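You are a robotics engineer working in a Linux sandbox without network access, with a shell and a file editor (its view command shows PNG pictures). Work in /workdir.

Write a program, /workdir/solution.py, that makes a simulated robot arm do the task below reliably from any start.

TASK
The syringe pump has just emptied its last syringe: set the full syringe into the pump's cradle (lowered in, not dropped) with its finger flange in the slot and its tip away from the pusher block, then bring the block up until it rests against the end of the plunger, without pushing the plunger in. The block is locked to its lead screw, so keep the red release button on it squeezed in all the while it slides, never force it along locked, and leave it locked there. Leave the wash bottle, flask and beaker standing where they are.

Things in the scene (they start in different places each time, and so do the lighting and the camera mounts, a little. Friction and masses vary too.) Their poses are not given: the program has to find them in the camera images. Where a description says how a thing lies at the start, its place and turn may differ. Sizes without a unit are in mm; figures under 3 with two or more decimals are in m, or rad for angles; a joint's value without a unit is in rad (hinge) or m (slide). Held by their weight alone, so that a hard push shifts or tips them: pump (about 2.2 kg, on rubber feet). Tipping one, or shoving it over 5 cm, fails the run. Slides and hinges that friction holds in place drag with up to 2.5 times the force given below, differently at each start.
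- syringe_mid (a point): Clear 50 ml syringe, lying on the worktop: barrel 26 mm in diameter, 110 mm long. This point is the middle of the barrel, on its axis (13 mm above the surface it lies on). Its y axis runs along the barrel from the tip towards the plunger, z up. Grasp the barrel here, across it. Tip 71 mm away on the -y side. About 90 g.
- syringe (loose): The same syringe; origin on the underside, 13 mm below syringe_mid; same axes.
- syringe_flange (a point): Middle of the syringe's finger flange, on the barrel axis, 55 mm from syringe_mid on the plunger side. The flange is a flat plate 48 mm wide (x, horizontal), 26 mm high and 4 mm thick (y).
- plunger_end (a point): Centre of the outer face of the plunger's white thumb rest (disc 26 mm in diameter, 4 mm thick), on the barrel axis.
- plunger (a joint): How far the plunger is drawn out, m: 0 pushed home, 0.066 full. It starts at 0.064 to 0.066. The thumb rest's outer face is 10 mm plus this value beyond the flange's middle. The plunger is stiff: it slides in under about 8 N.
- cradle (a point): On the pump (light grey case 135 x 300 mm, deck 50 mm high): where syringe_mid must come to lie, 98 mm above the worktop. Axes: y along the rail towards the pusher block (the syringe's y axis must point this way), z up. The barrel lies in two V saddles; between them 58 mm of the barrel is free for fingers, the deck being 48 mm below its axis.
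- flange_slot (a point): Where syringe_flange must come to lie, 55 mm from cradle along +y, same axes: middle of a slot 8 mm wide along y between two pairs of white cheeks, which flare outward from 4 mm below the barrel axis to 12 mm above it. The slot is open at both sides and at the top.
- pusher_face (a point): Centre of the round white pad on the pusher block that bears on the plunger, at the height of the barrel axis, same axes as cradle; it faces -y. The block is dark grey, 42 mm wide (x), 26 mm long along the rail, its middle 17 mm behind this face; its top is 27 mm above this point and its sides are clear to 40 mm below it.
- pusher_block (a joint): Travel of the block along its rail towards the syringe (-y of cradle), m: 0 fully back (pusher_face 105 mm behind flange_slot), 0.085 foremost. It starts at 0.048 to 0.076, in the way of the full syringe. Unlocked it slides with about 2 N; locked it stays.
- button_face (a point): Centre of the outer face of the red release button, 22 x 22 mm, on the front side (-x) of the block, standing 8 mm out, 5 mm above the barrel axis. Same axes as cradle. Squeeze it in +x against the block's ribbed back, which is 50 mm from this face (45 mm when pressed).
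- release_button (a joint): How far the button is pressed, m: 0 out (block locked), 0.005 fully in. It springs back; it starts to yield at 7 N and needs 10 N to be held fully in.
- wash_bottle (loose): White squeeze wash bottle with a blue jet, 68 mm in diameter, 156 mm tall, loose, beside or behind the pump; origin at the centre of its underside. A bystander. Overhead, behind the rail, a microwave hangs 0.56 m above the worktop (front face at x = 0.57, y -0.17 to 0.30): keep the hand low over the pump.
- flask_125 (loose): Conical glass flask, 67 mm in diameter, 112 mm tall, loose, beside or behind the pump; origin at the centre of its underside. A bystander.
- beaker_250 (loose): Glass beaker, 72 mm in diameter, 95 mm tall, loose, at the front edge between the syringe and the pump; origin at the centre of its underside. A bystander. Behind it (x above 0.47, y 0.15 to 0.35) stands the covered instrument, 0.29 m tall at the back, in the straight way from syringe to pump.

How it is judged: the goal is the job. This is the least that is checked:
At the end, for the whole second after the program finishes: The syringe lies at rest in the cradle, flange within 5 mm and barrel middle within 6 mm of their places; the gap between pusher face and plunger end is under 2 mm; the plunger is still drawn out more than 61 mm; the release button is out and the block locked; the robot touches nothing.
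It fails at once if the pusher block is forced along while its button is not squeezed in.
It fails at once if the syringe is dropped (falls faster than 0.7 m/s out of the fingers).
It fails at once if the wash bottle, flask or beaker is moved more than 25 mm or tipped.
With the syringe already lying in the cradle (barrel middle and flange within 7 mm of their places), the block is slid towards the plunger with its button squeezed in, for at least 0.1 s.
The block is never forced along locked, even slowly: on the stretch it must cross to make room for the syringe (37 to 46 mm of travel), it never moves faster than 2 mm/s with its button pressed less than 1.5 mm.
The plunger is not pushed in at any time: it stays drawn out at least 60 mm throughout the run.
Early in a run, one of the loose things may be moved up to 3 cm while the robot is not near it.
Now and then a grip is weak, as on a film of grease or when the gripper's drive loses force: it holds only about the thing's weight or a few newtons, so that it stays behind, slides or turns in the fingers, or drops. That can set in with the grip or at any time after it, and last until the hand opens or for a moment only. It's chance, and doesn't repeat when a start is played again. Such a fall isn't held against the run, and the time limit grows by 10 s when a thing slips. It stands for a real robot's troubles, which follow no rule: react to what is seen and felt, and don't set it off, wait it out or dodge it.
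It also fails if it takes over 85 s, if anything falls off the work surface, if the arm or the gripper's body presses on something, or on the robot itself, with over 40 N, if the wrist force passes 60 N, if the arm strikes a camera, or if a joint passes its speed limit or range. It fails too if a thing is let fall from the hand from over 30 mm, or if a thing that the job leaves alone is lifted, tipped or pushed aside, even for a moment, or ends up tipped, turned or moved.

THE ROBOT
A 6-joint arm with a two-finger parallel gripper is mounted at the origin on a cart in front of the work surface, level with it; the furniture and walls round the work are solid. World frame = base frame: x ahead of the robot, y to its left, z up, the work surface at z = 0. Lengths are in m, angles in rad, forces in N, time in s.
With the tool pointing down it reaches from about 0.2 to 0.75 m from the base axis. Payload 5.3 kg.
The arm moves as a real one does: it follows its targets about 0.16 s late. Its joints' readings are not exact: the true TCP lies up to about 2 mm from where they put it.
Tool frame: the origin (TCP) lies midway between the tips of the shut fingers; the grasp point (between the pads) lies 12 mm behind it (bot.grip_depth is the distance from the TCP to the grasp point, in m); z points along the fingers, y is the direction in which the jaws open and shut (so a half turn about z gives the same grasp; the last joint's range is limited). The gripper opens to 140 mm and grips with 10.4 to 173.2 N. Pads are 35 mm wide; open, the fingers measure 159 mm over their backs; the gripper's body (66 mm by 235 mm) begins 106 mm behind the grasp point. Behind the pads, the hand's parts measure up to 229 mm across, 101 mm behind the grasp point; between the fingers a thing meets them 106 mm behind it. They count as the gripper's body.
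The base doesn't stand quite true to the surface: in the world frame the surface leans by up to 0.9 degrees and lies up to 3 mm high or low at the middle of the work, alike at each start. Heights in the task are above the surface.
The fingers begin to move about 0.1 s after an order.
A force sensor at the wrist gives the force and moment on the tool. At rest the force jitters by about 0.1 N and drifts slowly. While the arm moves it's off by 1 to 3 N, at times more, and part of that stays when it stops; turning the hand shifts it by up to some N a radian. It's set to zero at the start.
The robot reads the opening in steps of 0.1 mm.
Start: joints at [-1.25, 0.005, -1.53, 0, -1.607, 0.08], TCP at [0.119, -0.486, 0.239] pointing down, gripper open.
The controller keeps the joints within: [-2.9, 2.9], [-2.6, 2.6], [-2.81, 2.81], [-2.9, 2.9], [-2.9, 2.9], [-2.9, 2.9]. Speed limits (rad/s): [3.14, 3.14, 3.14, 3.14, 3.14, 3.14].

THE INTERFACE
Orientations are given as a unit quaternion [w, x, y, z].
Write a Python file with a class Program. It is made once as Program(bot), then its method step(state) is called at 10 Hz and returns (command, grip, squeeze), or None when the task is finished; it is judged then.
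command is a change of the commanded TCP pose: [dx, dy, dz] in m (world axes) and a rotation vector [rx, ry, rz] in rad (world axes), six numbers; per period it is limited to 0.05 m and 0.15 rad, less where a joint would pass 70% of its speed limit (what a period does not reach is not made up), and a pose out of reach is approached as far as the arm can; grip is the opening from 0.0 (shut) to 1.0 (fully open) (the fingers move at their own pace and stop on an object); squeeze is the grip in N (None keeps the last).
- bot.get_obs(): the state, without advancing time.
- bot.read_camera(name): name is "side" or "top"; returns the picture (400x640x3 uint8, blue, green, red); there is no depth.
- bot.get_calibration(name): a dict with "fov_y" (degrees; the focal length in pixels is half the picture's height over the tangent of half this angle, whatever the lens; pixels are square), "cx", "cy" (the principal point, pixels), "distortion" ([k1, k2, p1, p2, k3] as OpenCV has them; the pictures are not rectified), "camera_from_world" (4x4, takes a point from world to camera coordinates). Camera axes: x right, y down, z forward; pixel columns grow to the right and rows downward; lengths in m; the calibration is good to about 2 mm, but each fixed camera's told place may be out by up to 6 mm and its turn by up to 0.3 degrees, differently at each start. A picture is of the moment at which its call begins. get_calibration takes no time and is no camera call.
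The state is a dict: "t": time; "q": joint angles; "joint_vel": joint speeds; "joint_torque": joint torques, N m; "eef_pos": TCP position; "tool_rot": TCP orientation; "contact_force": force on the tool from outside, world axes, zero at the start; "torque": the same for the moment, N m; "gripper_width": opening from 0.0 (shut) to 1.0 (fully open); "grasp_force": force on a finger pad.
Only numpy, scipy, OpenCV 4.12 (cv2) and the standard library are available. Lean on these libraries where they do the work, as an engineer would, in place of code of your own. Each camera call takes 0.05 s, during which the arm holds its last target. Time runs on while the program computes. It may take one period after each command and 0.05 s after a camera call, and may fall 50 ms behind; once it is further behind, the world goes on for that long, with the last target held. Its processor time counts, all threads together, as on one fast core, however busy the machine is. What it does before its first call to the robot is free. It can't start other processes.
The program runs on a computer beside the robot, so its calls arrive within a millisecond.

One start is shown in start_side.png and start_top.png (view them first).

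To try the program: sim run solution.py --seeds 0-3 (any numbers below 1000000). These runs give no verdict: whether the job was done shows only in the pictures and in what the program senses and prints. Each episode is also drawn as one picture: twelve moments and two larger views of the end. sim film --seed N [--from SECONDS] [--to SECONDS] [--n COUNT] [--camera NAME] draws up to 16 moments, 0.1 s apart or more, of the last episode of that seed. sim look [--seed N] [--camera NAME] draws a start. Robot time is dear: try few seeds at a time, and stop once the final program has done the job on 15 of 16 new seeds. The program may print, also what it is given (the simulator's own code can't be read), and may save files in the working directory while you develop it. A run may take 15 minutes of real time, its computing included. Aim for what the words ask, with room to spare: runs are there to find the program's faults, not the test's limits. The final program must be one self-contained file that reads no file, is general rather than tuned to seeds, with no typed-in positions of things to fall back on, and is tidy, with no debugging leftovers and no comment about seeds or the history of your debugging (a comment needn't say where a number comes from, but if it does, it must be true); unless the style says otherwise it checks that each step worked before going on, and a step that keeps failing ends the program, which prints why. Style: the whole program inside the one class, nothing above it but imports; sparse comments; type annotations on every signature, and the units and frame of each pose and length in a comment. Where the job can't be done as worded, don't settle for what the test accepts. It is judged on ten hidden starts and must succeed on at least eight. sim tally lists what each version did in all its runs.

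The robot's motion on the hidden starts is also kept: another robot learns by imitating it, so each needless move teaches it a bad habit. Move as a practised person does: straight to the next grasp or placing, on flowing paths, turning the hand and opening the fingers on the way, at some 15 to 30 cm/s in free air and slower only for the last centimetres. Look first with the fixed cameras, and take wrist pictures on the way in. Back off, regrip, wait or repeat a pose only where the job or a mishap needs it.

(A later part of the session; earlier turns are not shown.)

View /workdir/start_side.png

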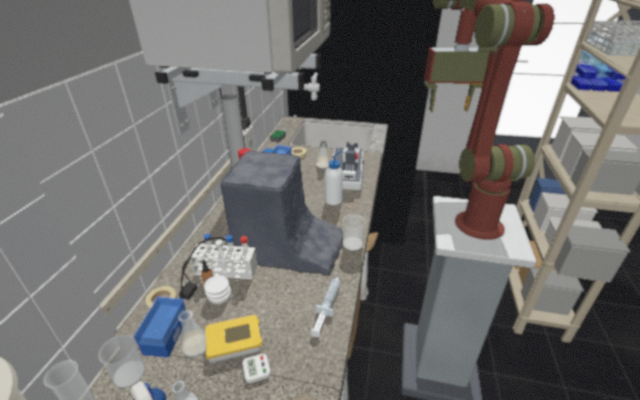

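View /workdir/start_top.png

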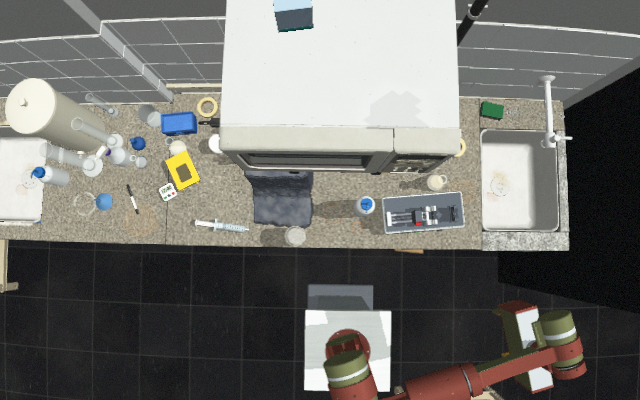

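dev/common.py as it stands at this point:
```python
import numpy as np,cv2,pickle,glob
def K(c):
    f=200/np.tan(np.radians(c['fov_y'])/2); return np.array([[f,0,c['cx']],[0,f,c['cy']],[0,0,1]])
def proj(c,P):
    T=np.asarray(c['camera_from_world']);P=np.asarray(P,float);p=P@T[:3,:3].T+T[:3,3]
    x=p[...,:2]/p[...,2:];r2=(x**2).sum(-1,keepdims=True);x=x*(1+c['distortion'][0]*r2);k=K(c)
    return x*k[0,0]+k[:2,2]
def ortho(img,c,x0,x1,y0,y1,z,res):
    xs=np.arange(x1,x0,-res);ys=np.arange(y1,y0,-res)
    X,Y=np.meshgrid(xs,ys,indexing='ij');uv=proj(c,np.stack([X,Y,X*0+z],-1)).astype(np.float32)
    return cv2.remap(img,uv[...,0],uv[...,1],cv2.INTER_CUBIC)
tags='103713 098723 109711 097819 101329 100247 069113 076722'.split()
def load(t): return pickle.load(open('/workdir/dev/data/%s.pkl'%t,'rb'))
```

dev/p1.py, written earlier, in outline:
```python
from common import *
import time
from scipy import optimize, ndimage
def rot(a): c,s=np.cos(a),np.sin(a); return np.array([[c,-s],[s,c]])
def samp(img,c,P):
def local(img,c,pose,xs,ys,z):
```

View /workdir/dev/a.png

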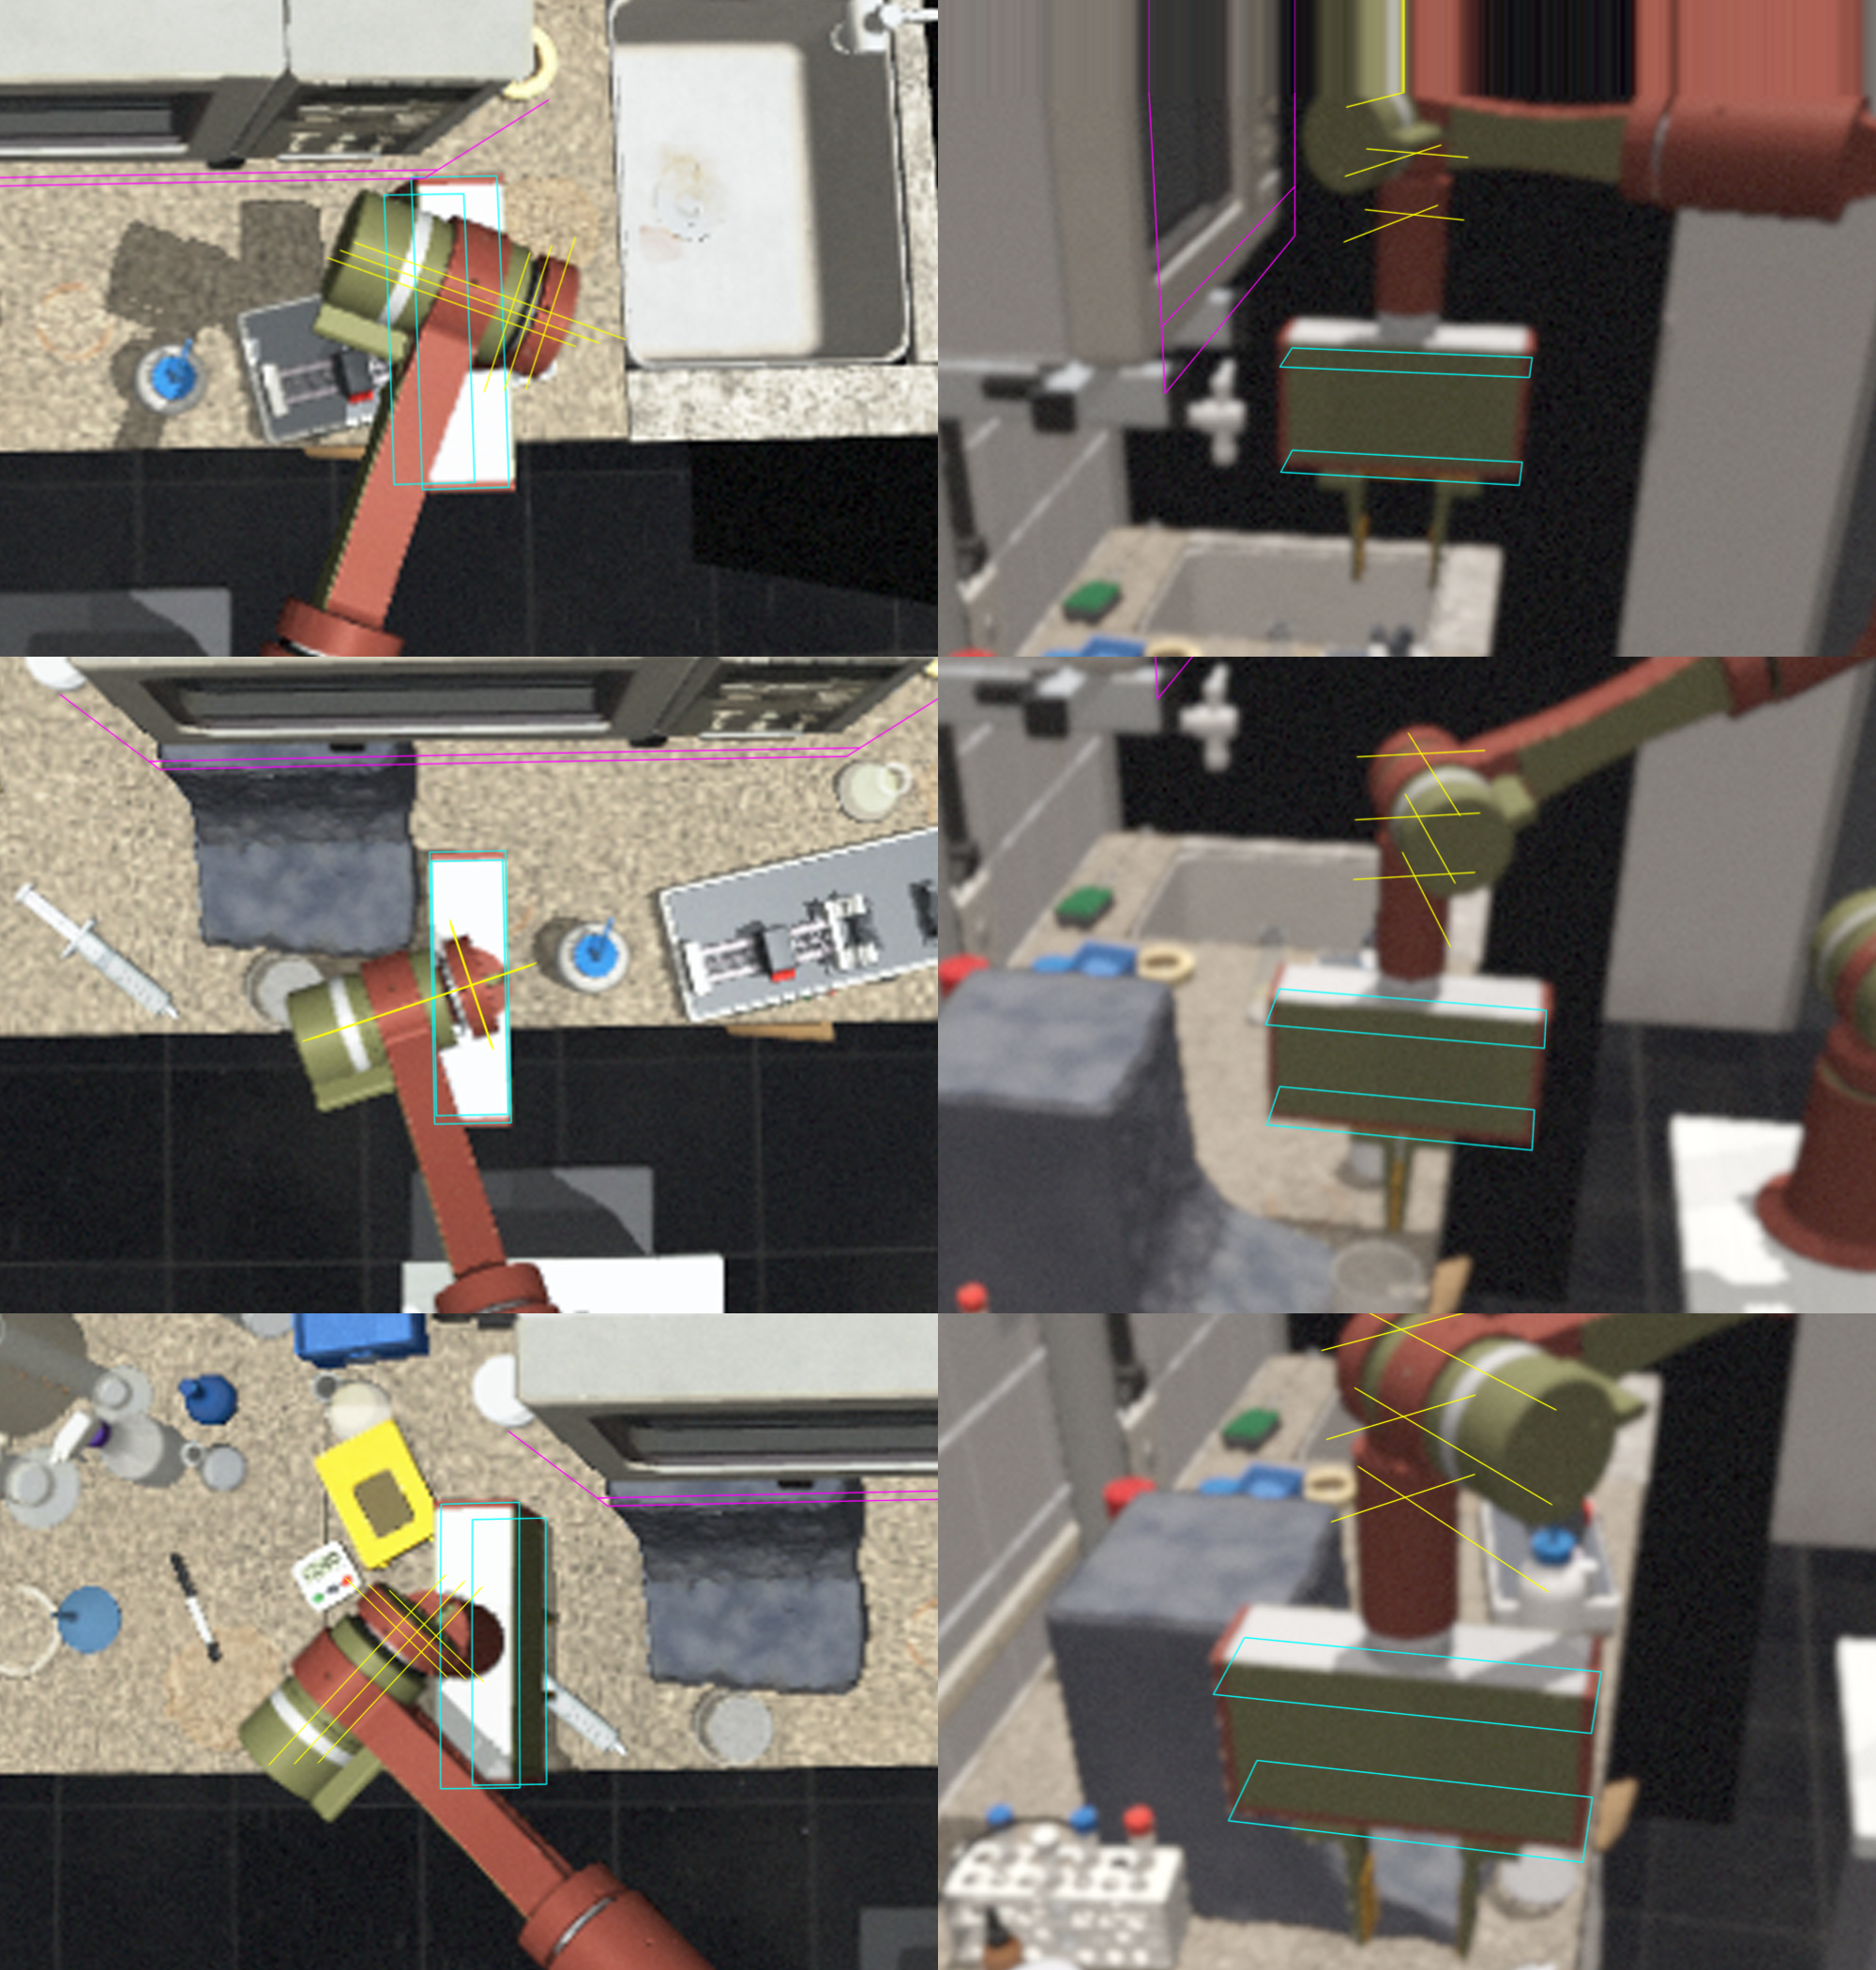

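```bash
cd /workdir/dev; cat > h2.py <<'E'
from common import *
from scipy.optimize import least_squares
log,pics,cal=pickle.load(open('ex1.pkl','rb'))
Q=np.array([l[0]['q'] for l in log]);P=np.array([l[0]['eef_pos'] for l in log])
def fk(p):
    a1,a2,a3,a4,d,z0,L=p;q1,q2,q3,q4,q5,_=Q.T;t=q2-q3;u=t-q5
    r=a1+a2*np.sin(q2)+a3*np.sin(t)+a4*np.cos(t)+L*np.sin(u);z=z0+a2*np.cos(q2)+a3*np.cos(t)-a4*np.sin(t)+L*np.cos(u)
    return np.c_[r*np.cos(q1)-d*np.sin(q1),r*np.sin(q1)+d*np.cos(q1),z]
r=least_squares(lambda p:(fk(p)-P).ravel(),[0,.4,.5,0,0,.2,.42],loss='cauchy',f_scale=.0003);print(r.x,np.median(abs(r.fun)))
def plane(im,c,y):
    X,Z=np.meshgrid(np.arange(.85,.35,-.001),np.arange(.7,-.05,-.001));uv=proj(c,np.dstack([X,X*0+y,Z])).astype(np.float32)
    o=cv2.remap(im,uv[...,0],uv[...,1],cv2.INTER_CUBIC)
    for x in np.arange(.4,.85,.05):u=int(round((.85-x)*1000));cv2.line(o,(u,0),(u,750),(0,255,255),1);cv2.putText(o,'%.2f'%x,(u,740),0,.4,(0,0,255))
    for z in np.arange(0,.7,.05):u=int(round((.7-z)*1000));cv2.line(o,(0,u),(500,u),(0,255,255),1);cv2.putText(o,'%.2f'%z,(0,u),0,.4,(0,0,255))
    return o
g=lambda d:np.clip(np.mean(d['side'],0)*1.3,0,255).astype(np.uint8)
d=load(tags[5]);e=load(tags[2]);f=load(tags[0])
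cv2.imwrite('a.png',np.hstack([plane(g(d),d['side_cal'],.35),plane(g(d),d['side_cal'],.18),plane(g(d),d['side_cal'],-.026),plane(g(f),f['side_cal'],-.395)]))
E
python3 h2.py; cd ..; time sim look --seed 20 --camera top
```

View /workdir/dev/a.png

```text
[-3.44245906e-05  3.97539132e-01  4.96640647e-01  6.34438581e-06
 -4.00290232e-02  2.52852868e-01  4.29690255e-01] 4.634129827640887e-05
picture: /workdir/pics/look_1.png

real	0m2.909s
user	0m0.032s
sys	0m0.003s
```

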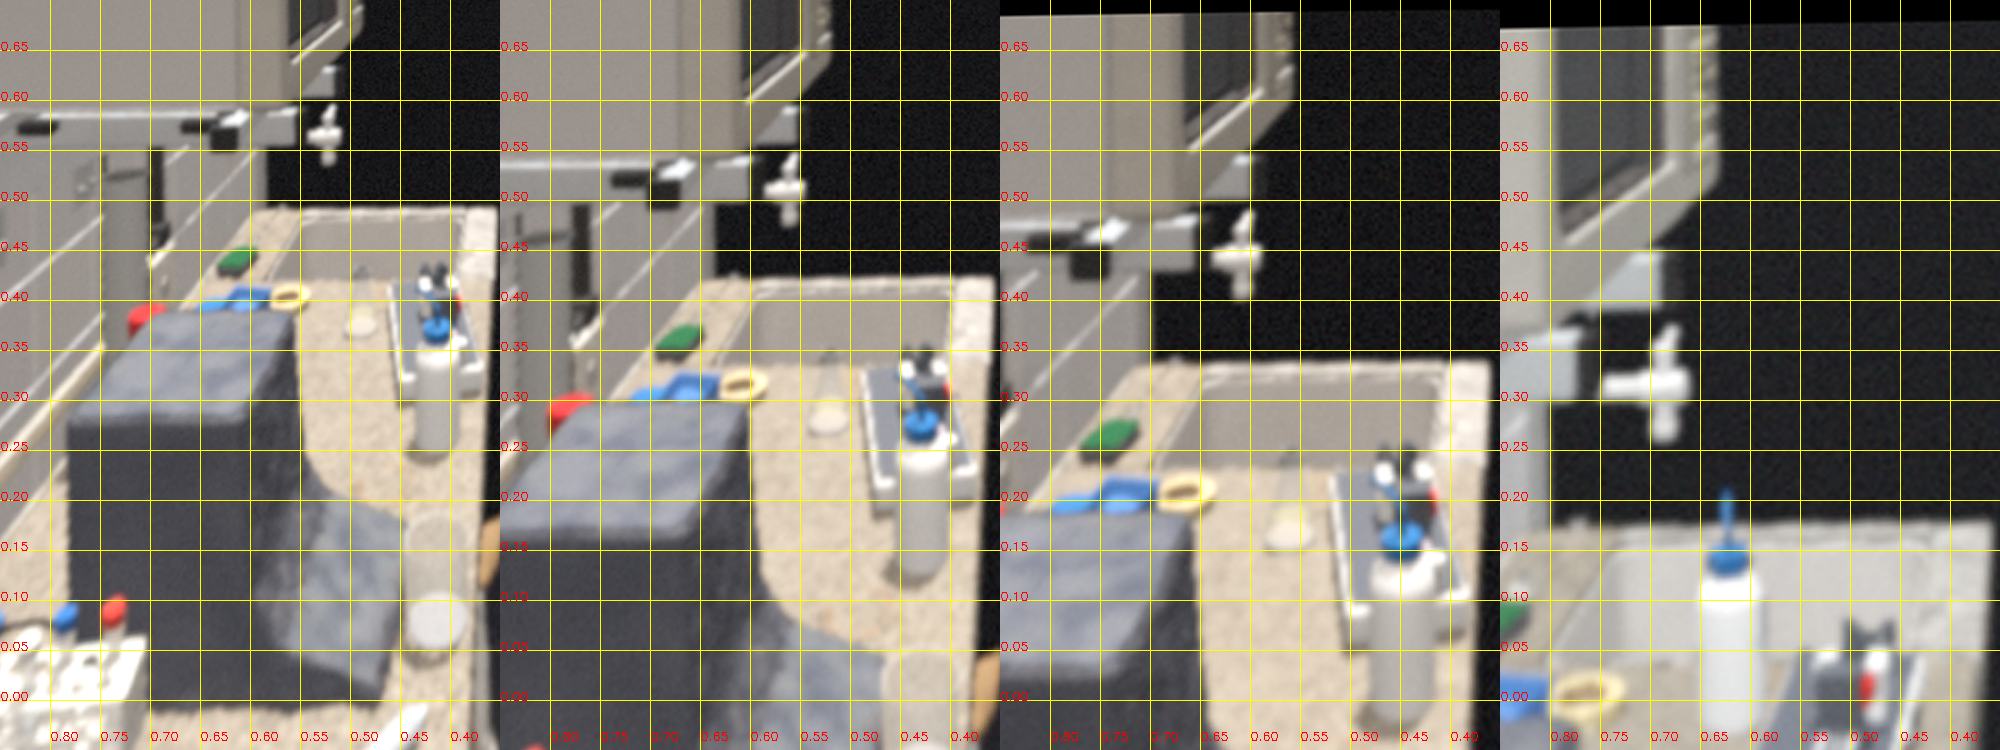

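```bash
cd /workdir; mkdir -p dev/looks; for s in $(seq 21 56); do p=$(sim look --seed $s --camera top | awk '{print $2}'); mv $p dev/looks/$s.png; done; cd dev; cat > l1.py <<'E'
from p1 import *
d=load(tags[0]);ref=d['top'][0];c=d['top_cal']
sift=cv2.SIFT_create(contrastThreshold=.01);m=np.zeros((400,640),np.uint8);m[100:250,:200]=255;m[95:255,470:580]=255;m[175:250,200:470]=255
k0,d0=sift.detectAndCompute(ref,m);o=[]
for s in range(21,57):
    im=cv2.imread('looks/%d.png'%s);k,dd=sift.detectAndCompute(im,None)
    mm=[a for a,b in cv2.BFMatcher().knnMatch(d0,dd,2) if a.distance<.8*b.distance]
    H,inl=cv2.estimateAffinePartial2D(np.float32([k[a.trainIdx].pt for a in mm]),np.float32([k0[a.queryIdx].pt for a in mm]),ransacReprojThreshold=1.5)
    w=cv2.warpAffine(im,H,(640,400),flags=cv2.INTER_CUBIC);cv2.imwrite('looks/w%d.png'%s,w)
    print(s,inl.sum(),find_pump(w,c)[0].round(3));o.append(ortho(w,c,.35,.72,-.55,.7,0,.0025))
cv2.imwrite('a.png',np.vstack([np.hstack(o[i:i+4]) for i in range(0,36,4)]))
E
python3 l1.py
```

View /workdir/dev/a.png

```text
21 174 [ 0.514 -0.327  0.075]
22 202 [ 0.529 -0.294  0.138]
23 181 [ 0.542 -0.349 -0.028]
24 158 [ 0.54  -0.174  0.08 ]
25 149 [ 0.484 -0.345  0.045]
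26 193 [ 0.523 -0.288  0.156]
27 173 [ 0.465 -0.175  0.039]
28 195 [ 0.751  0.122 -0.003]
29 230 [ 0.519 -0.315  0.018]
30 144 [ 0.5   -0.24   0.004]
31 190 [ 0.75   0.106 -0.011]
32 183 [ 0.507 -0.353  0.038]
33 135 [ 0.473 -0.245  0.011]
34 207 [ 0.543 -0.217  0.139]
35 217 [ 0.508 -0.18   0.232]
36 183 [ 0.473 -0.208  0.06 ]
37 219 [ 0.575 -0.217  0.157]
38 160 [ 0.505 -0.181  0.135]
39 174 [ 0.461 -0.314  0.027]
40 194 [ 0.502 -0.311 -0.045]
41 233 [ 0.52  -0.206  0.195]
42 144 [ 0.494 -0.244  0.153]
43 204 [ 0.489 -0.282  0.199]
44 203 [ 0.518 -0.269  0.237]
45 200 [ 0.505 -0.333  0.189]
46 187 [ 0.475 -0.182  0.13 ]
47 197 [ 0.491 -0.187 -0.027]
48 187 [ 0.537 -0.221  0.153]
49 203 [ 0.554 -0.163  0.13 ]
50 214 [ 0.505 -0.222  0.239]
51 188 [ 0.492 -0.302  0.007]
52 208 [ 0.526 -0.29   0.126]
53 155 [ 0.498 -0.343  0.223]
54 216 [ 0.473 -0.218  0.12 ]
55 177 [ 0.754  0.103 -0.002]
56 199 [ 0.564 -0.25   0.161]
```

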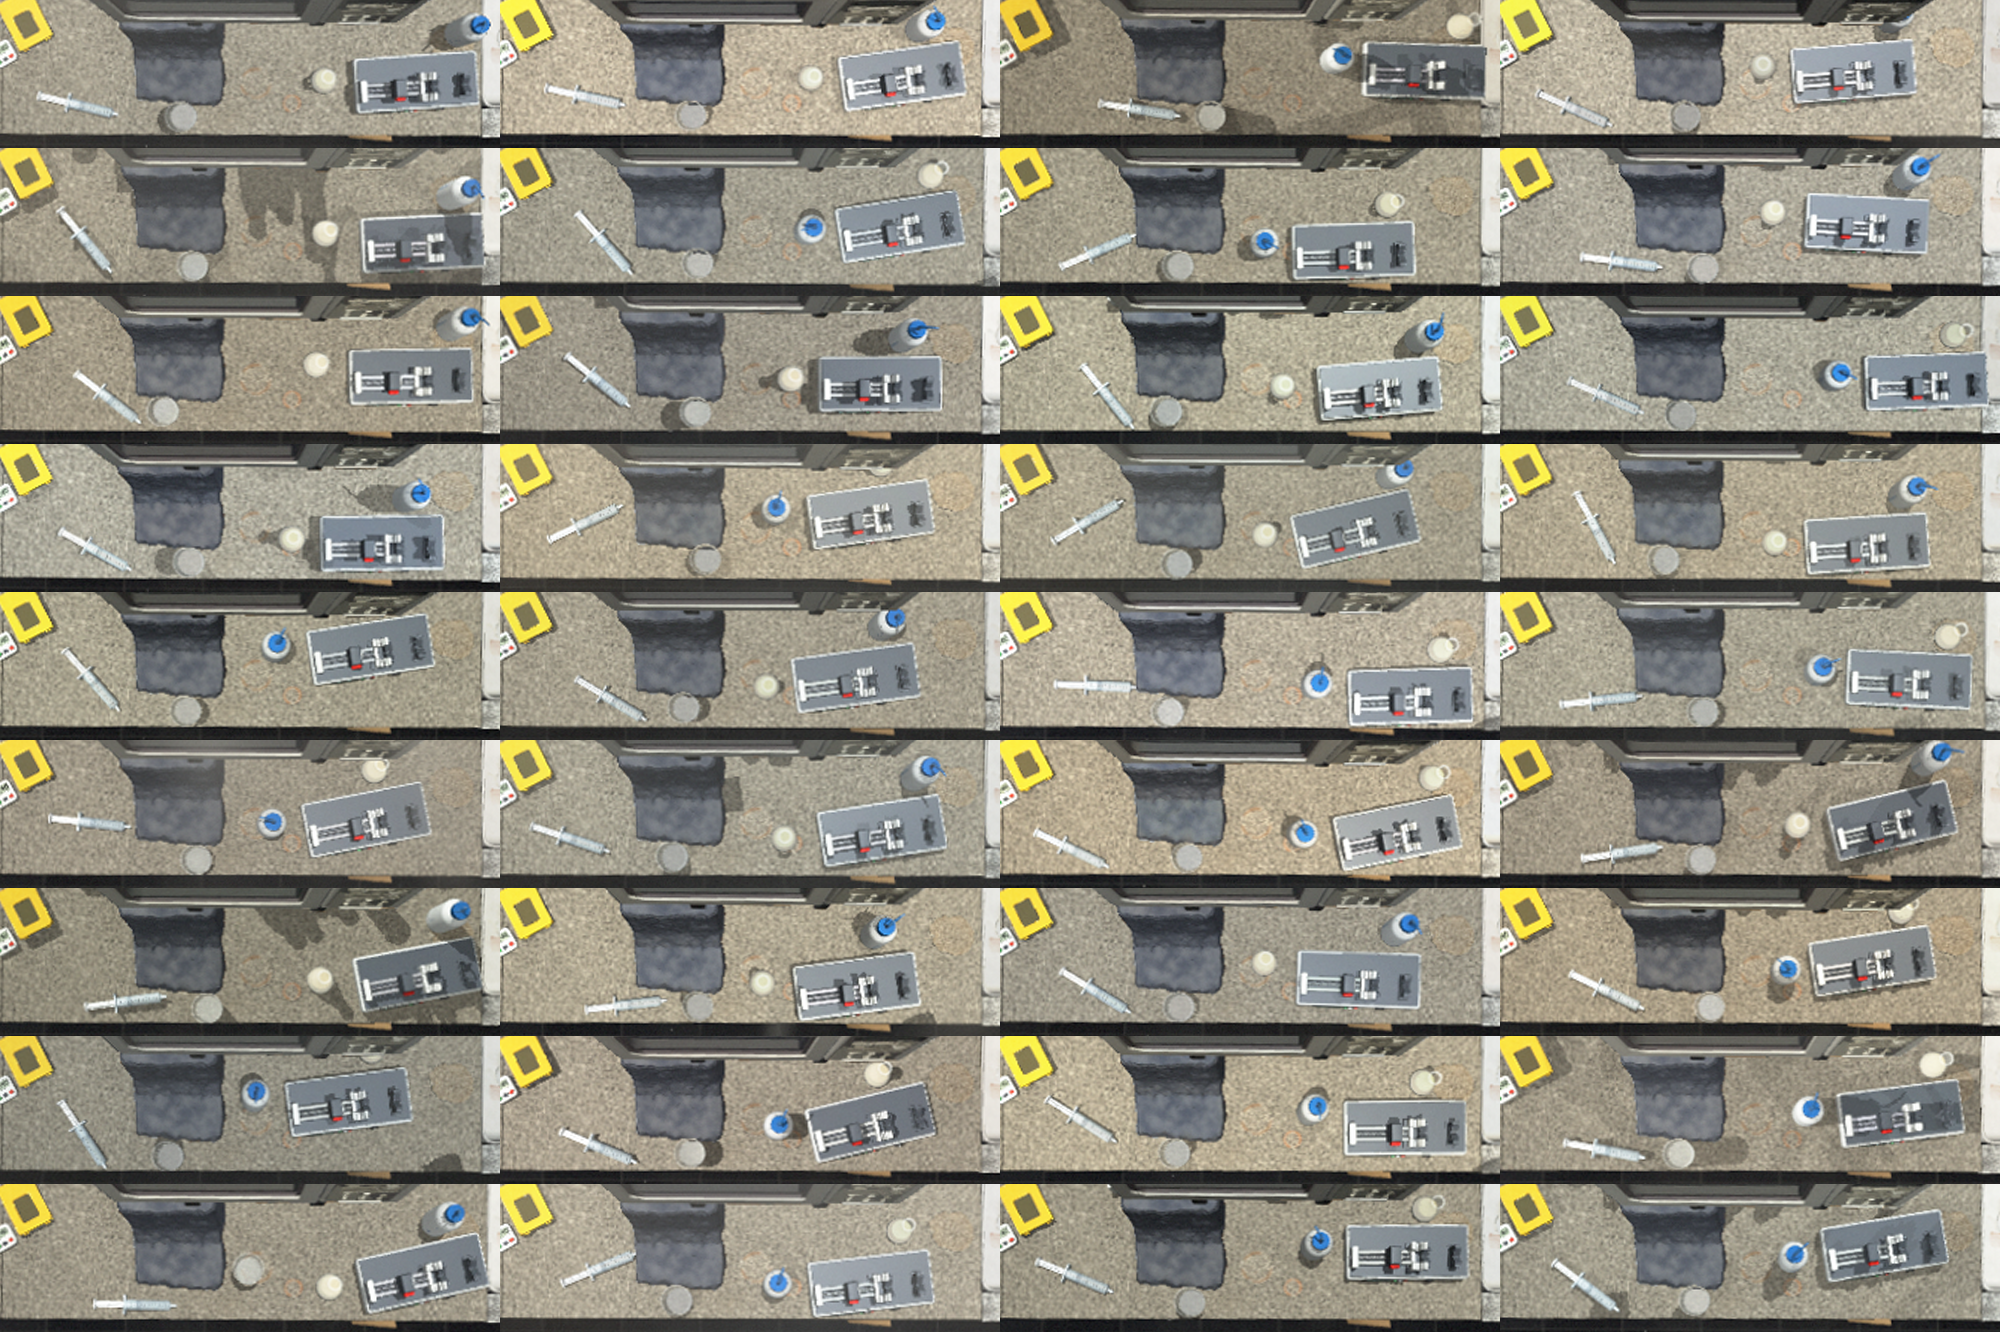

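```bash
cd /workdir/dev; cat > kin.py <<'E'
import numpy as np
from scipy.spatial.transform import Rotation as R
def ori(yaw,lean,roll):
    return R.from_euler('ZYX',[yaw,-roll,lean]).as_matrix()@np.array([[0,-1,0],[-1,0,0],[0,0,-1.]])
def clear(p,M):
    z=M[:,2];W=p-.43*z;r=np.sqrt(W[0]**2+W[1]**2-.04**2);q1=np.arctan2(W[1],W[0])+np.arctan2(.04,r);h=W[2]-.253
    D=np.hypot(r,h);a=np.arctan2(h,r)-np.arccos(min(1,(D*D+.4966**2-.3975**2)/(2*D*.4966)))
    f=np.array([np.cos(a)*np.cos(q1),np.cos(a)*np.sin(q1),np.sin(a)]);l=np.cross(f,z);l/=np.linalg.norm(l);u=np.cross(l,f)
    t=np.linspace(0,6.28,24);ring=.041*(np.outer(np.cos(t),f)+np.outer(np.sin(t),u))
    P=np.vstack([W+s*l+ring for s in np.linspace(-.03,.137,12)])
    def box(lo,hi): 
        e=np.maximum(lo-P,P-hi);return (np.linalg.norm(np.maximum(e,0),axis=1)+np.minimum(e.max(1),0)).min()
    return min(box(np.array([.57,-.17,.56]),np.array([1,.3,1])),box(np.array([.585,-.08,.5]),np.array([1,-.02,1])))
if __name__=='__main__':
  np.set_printoptions(linewidth=200)
  for pump in [(.554,-.163,.13),(.575,-.217,.157),(.54,-.174,.08),(.564,-.25,.161),(.542,-.349,-.03),(.51,-.2,0),(.5,-.28,.1),(.56,-.22,0)]:
    c,s=np.cos(pump[2]),np.sin(pump[2]);w=lambda y,z:np.array([pump[0]-.016*c-y*s,pump[1]-.016*s+y*c,z])
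    print(pump,'rows roll 0,3,6,9,12; block lean -20,-10,0,10,20,30 | cradle lean 0,5,10,15')
    for roll in (0,3,6,9,12):
      f=lambda ys,lean:int(1000*min(clear(w(y,z),ori(pump[2],np.radians(lean),np.radians(roll))) for y in ys for z in(.09,.14)))
      print('  ',np.array([f((.03,.06,.092),l) for l in(-20,-10,0,10,20,30)]),np.array([f((-.07,),l) for l in(0,5,10,15)]))
E
python3 kin.py
```

```text
(0.554, -0.163, 0.13) rows roll 0,3,6,9,12; block lean -20,-10,0,10,20,30 | cradle lean 0,5,10,15
   [ 10   4 -25 -46 -48  -9] [-43 -24  -1  36]
   [ 30  25  -7 -32 -38   3] [-32 -14   2  41]
   [ 51  46  12 -16 -23  13] [-19  -4  14  46]
   [ 72  67  32   2 -10  21] [-2  1 25 54]
   [93 88 51 21  3 29] [16 12 38 66]
(0.575, -0.217, 0.157) rows roll 0,3,6,9,12; block lean -20,-10,0,10,20,30 | cradle lean 0,5,10,15
   [ -1 -13 -42 -50 -19  40] [-21  14  53  91]
   [ 17  -1 -30 -42  -7  44] [-9 19 57 96]
   [ 38  14 -18 -33   2  49] [ -1  24  62 101]
   [ 59  33   0 -18   5  54] [ 12  34  68 107]
   [80 52 18  0  8 62] [ 26  46  77 113]
(0.54, -0.174, 0.08) rows roll 0,3,6,9,12; block lean -20,-10,0,10,20,30 | cradle lean 0,5,10,15
   [ 15  12 -15 -38 -39   3] [-35 -10  10  49]
   [ 36  33   2 -22 -28  13] [-23  -1  19  53]
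   [57 54 22 -2 -9 23] [-6  7 31 61]
   [78 75 42 16  2 32] [13 14 42 71]
   [99 95 62 35 21 43] [32 31 56 83]
(0.564, -0.25, 0.161) rows roll 0,3,6,9,12; block lean -20,-10,0,10,20,30 | cradle lean 0,5,10,15
   [  9 -10 -39 -46  -1  74] [ 10  49  88 126]
   [ 30   0 -28 -38   3  78] [ 15  54  92 131]
   [ 51  16 -16 -22  12  84] [ 28  59  98 136]
   [73 35  2 -4 24 89] [ 42  68 104 142]
   [94 53 21 11 37 98] [ 55  80 113 150]
(0.542, -0.349, -0.03) rows roll 0,3,6,9,12; block lean -20,-10,0,10,20,30 | cradle lean 0,5,10,15
   [ -6 -18 -31  23 102 179] [112 152 193 232]
   [ 12  -9 -24  31 103 181] [115 154 194 234]
   [ 32   2  -6  41 108 183] [120 158 197 236]
   [ 52  20  13  51 115 188] [128 164 202 241]
   [ 72  39  33  63 124 195] [137 172 209 247]
(0.51, -0.2, 0) rows roll 0,3,6,9,12; block lean -20,-10,0,10,20,30 | cradle lean 0,5,10,15
   [ 29  27   2 -15 -15  35] [-10  23  48  81]
   [50 48 22  4  0 45] [ 2 31 59 89]
   [71 69 43 24 18 55] [22 41 70 99]
   [92 90 63 43 37 67] [ 42  55  83 111]
   [113 111  83  63  55  80] [ 61  72  96 123]
(0.5, -0.28, 0.1) rows roll 0,3,6,9,12; block lean -20,-10,0,10,20,30 | cradle lean 0,5,10,15
   [ 64  25  -2  -8  43 110] [ 58  88 124 162]
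   [ 84  44  16  10  55 117] [ 73  98 132 168]
   [104  63  36  30  68 126] [ 86 110 142 177]
   [124  81  55  49  82 136] [ 99 123 153 186]
   [142 100  74  69  98 148] [113 137 166 198]
(0.56, -0.22, 0) rows roll 0,3,6,9,12; block lean -20,-10,0,10,20,30 | cradle lean 0,5,10,15
   [-10 -14 -35 -46  -8  44] [-12  17  57  96]
   [  4   0 -25 -36  -2  45] [-3 22 58 98]
   [ 23  17  -7 -19  -1  49] [  4  33  64 101]
   [44 37 12 -5  1 56] [ 15  44  72 107]
   [65 58 32 14 12 66] [ 23  54  82 115]
```

```bash
cd /workdir/dev; cat > h3.py <<'E'
from p1 import *
from scipy.spatial.transform import Rotation as R
np.set_printoptions(precision=2,suppress=True,linewidth=200)
log,pics,cal=pickle.load(open('ex1.pkl','rb'));c=cal['top']
def edges(img,c,st,h=.238,hw=.033,hl=.112):
    M=R.from_quat(st['tool_rot'],scalar_first=True).as_matrix();f=img.astype(np.float32);res=[]
    d=np.arange(-.016,.0161,.0005)
    for k,(n,half,s) in enumerate((((1,0),hw,np.r_[-.1:-.04:.005,.045:.101:.005]),((-1,0),hw,np.r_[-.1:-.04:.005,.045:.101:.005]),((0,1),hl,np.r_[-.021:.022:.003]),((0,-1),hl,np.r_[-.021:.022:.003]))):
        n=np.array([*n,0.]);t=np.array([-n[1],n[0],0])
        P=((half+d[None,:,None])*n+s[:,None,None]*t+[0,0,-h])@M.T+st['eef_pos']
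        B=samp(f[...,0],c,P);Rr=samp(f[...,2],c,P)
        g=-ndimage.gaussian_filter1d(B,2,axis=1,order=1);i=g[:,8:-8].argmax(1)+8
        for j in range(len(s)):
            a,b=B[j,i[j]-8],B[j,i[j]+8]
            if a-b>40 and abs(Rr[j,i[j]-8]-a)<.1*a:
                w=np.clip(g[j,i[j]-8:i[j]+9]-.4*g[j,i[j]],0,None);res.append((k,s[j],(w*d[i[j]-8:i[j]+9]).sum()/w.sum(),a,b))
    return np.array(res),M
if __name__=='__main__':
  for st,t,s in pics:
    r,M=edges(t,c,st);print(st['eef_pos'],M[:2,0],' | '.join('%2d %5.1f±%.1f %3d/%3d'%((r[:,0]==k).sum(),np.median(r[r[:,0]==k,2])*1e3,np.std(r[r[:,0]==k,2])*1e3,*np.median(r[r[:,0]==k,3:],0)) if (r[:,0]==k).any() else ' '*19 for k in range(4)))
  o=[]
  for t in tags:
    d=load(t);st=d['st'];r,M=edges(d['top'][0],d['top_cal'],st);print(' | '.join('%2d %5.1f±%.1f %3d/%3d'%((r[:,0]==k).sum(),np.median(r[r[:,0]==k,2])*1e3,np.std(r[r[:,0]==k,2])*1e3,*np.median(r[r[:,0]==k,3:],0)) if (r[:,0]==k).any() else ' '*19 for k in range(4)))
    im=ortho(d['top'][0],d['top_cal'],.38,.6,.33,.63,.013,.0008).astype(np.float32);k=np.median(im[...,0]/im[...,2])
    F=im[...,0]-k*im[...,2];g=lambda a:np.dstack([a]*3)
    h=cv2.resize(d['top'][0][285:400,470:600],(375,im.shape[0]))
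    o.append(np.hstack([im,g(F*3+50),g(im[...,0]),h]))
  cv2.imwrite('a.png',np.clip(np.vstack(o),0,255).astype(np.uint8))
E
python3 h3.py
```

View /workdir/dev/a.png

```text
[ 0.12 -0.49  0.24] [ 0.24 -0.97] 13  -1.8±3.4 242/ 45 | 22  -1.0±0.5 145/ 33 | 15   2.0±0.3 246/ 82 | 15  -4.9±0.5 142/ 46
[ 0.42 -0.48  0.01] [ 0. -1.] 19   0.1±5.2 241/ 21 |  6  -4.1±4.3 237/ 72 | 15   1.7±0.1 249/107 |                    
[ 0.58 -0.48  0.01] [-0. -1.]  6  -5.6±4.3 240/119 | 10  -8.2±4.7 235/ 80 | 15   1.1±0.2 250/ 96 |  4  -7.0±6.2 215/110
[ 0.47 -0.22  0.22] [-0. -1.] 18  -1.0±0.4 253/157 | 18  -0.0±8.1 247/103 | 15   0.2±0.2 252/100 | 15  -3.2±0.2 253/ 95
[ 0.47 -0.22  0.16] [ 0.2  -0.98] 17  -1.6±2.8 253/162 | 23  -0.9±6.9 246/100 | 15   0.7±0.2 251/101 | 15  -3.1±0.4 253/ 97
[ 0.47 -0.33  0.16] [ 0.2  -0.98] 16  -1.5±3.7 252/169 | 13  -1.1±4.5 246/ 80 | 14   0.2±0.4 252/ 95 |  2  -2.5±0.1 214/104
[0.42 0.09 0.01] [ 0. -1.] 24  -1.0±0.3 247/ 91 | 19  -0.5±4.9 248/ 90 | 13   0.3±3.2 244/ 88 | 15  -3.3±0.3 254/111
[0.42 0.55 0.01] [-0. -1.] 24  -2.6±0.2 231/ 36 | 20  -1.0±3.1 251/147 |  8  -4.6±4.3 170/ 39 | 15  -1.3±0.2 247/ 94
[0.56 0.44 0.01] [ 0. -1.] 24  -1.6±0.3 248/ 46 | 18  -0.4±4.7 248/160 |  8  -2.2±1.9 195/ 56 | 15  -0.8±0.4 244/106
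[0.49 0.45 0.1 ] [-0. -1.] 24  -1.8±0.5 245/ 43 | 20  -1.3±3.4 251/ 93 |  8  -2.4±3.7 166/ 51 | 15  -0.8±0.3 248/ 91
[0.49 0.45 0.1 ] [ 0.93 -0.36] 22  -1.2±0.3 250/ 85 | 12  -0.9±0.7 250/134 | 15  -3.1±0.4 252/ 98 | 12   0.0±0.2 247/ 97
[0.49 0.45 0.06] [0.81 0.59] 12  -0.8±0.4 253/154 | 16  -1.7±0.6 248/ 34 | 15  -2.5±0.5 253/ 94 |                    
[0.49 0.45 0.2 ] [0. 1.] 20   0.1±4.6 250/ 92 | 24  -1.9±0.4 241/ 37 | 15  -1.1±0.4 251/ 92 |  8  -4.9±4.4 171/ 53
15   1.2±4.6 196/ 38 | 21  -4.1±0.6 132/ 52 | 15   0.3±0.3 221/ 67 | 15  -2.9±0.2 129/ 39
12  -7.3±1.9 223/ 38 | 21   4.4±0.2 138/ 39 | 15   1.7±0.3 220/ 64 | 15  -5.1±0.2 224/ 68
14   1.2±4.2 218/ 48 | 23  -4.5±0.3 223/ 55 | 15  -2.7±0.2 224/ 65 | 15  -0.1±0.1 225/ 68
15   8.4±6.5 209/ 43 | 21 -11.7±0.3 121/ 43 | 15   4.1±0.3 230/ 76 | 15  -5.8±0.2 120/ 39
13  -5.3±2.7 156/ 38 | 20   2.6±0.5 167/ 35 | 15   6.2±0.2 245/ 77 | 15  -9.9±0.2 158/ 46
13  -1.8±3.4 242/ 45 | 22  -1.0±0.5 145/ 33 | 15   2.0±0.3 246/ 82 | 15  -4.9±0.5 142/ 46
15   6.6±7.0 225/ 38 | 22  -9.1±0.3 161/ 41 | 15   1.5±0.3 230/ 70 | 15  -3.6±0.2 223/ 69
15   2.7±4.2 219/ 33 | 21  -5.6±0.3  97/ 31 | 15  -2.6±0.2 226/ 64 | 15  -1.2±0.3  94/ 33
```

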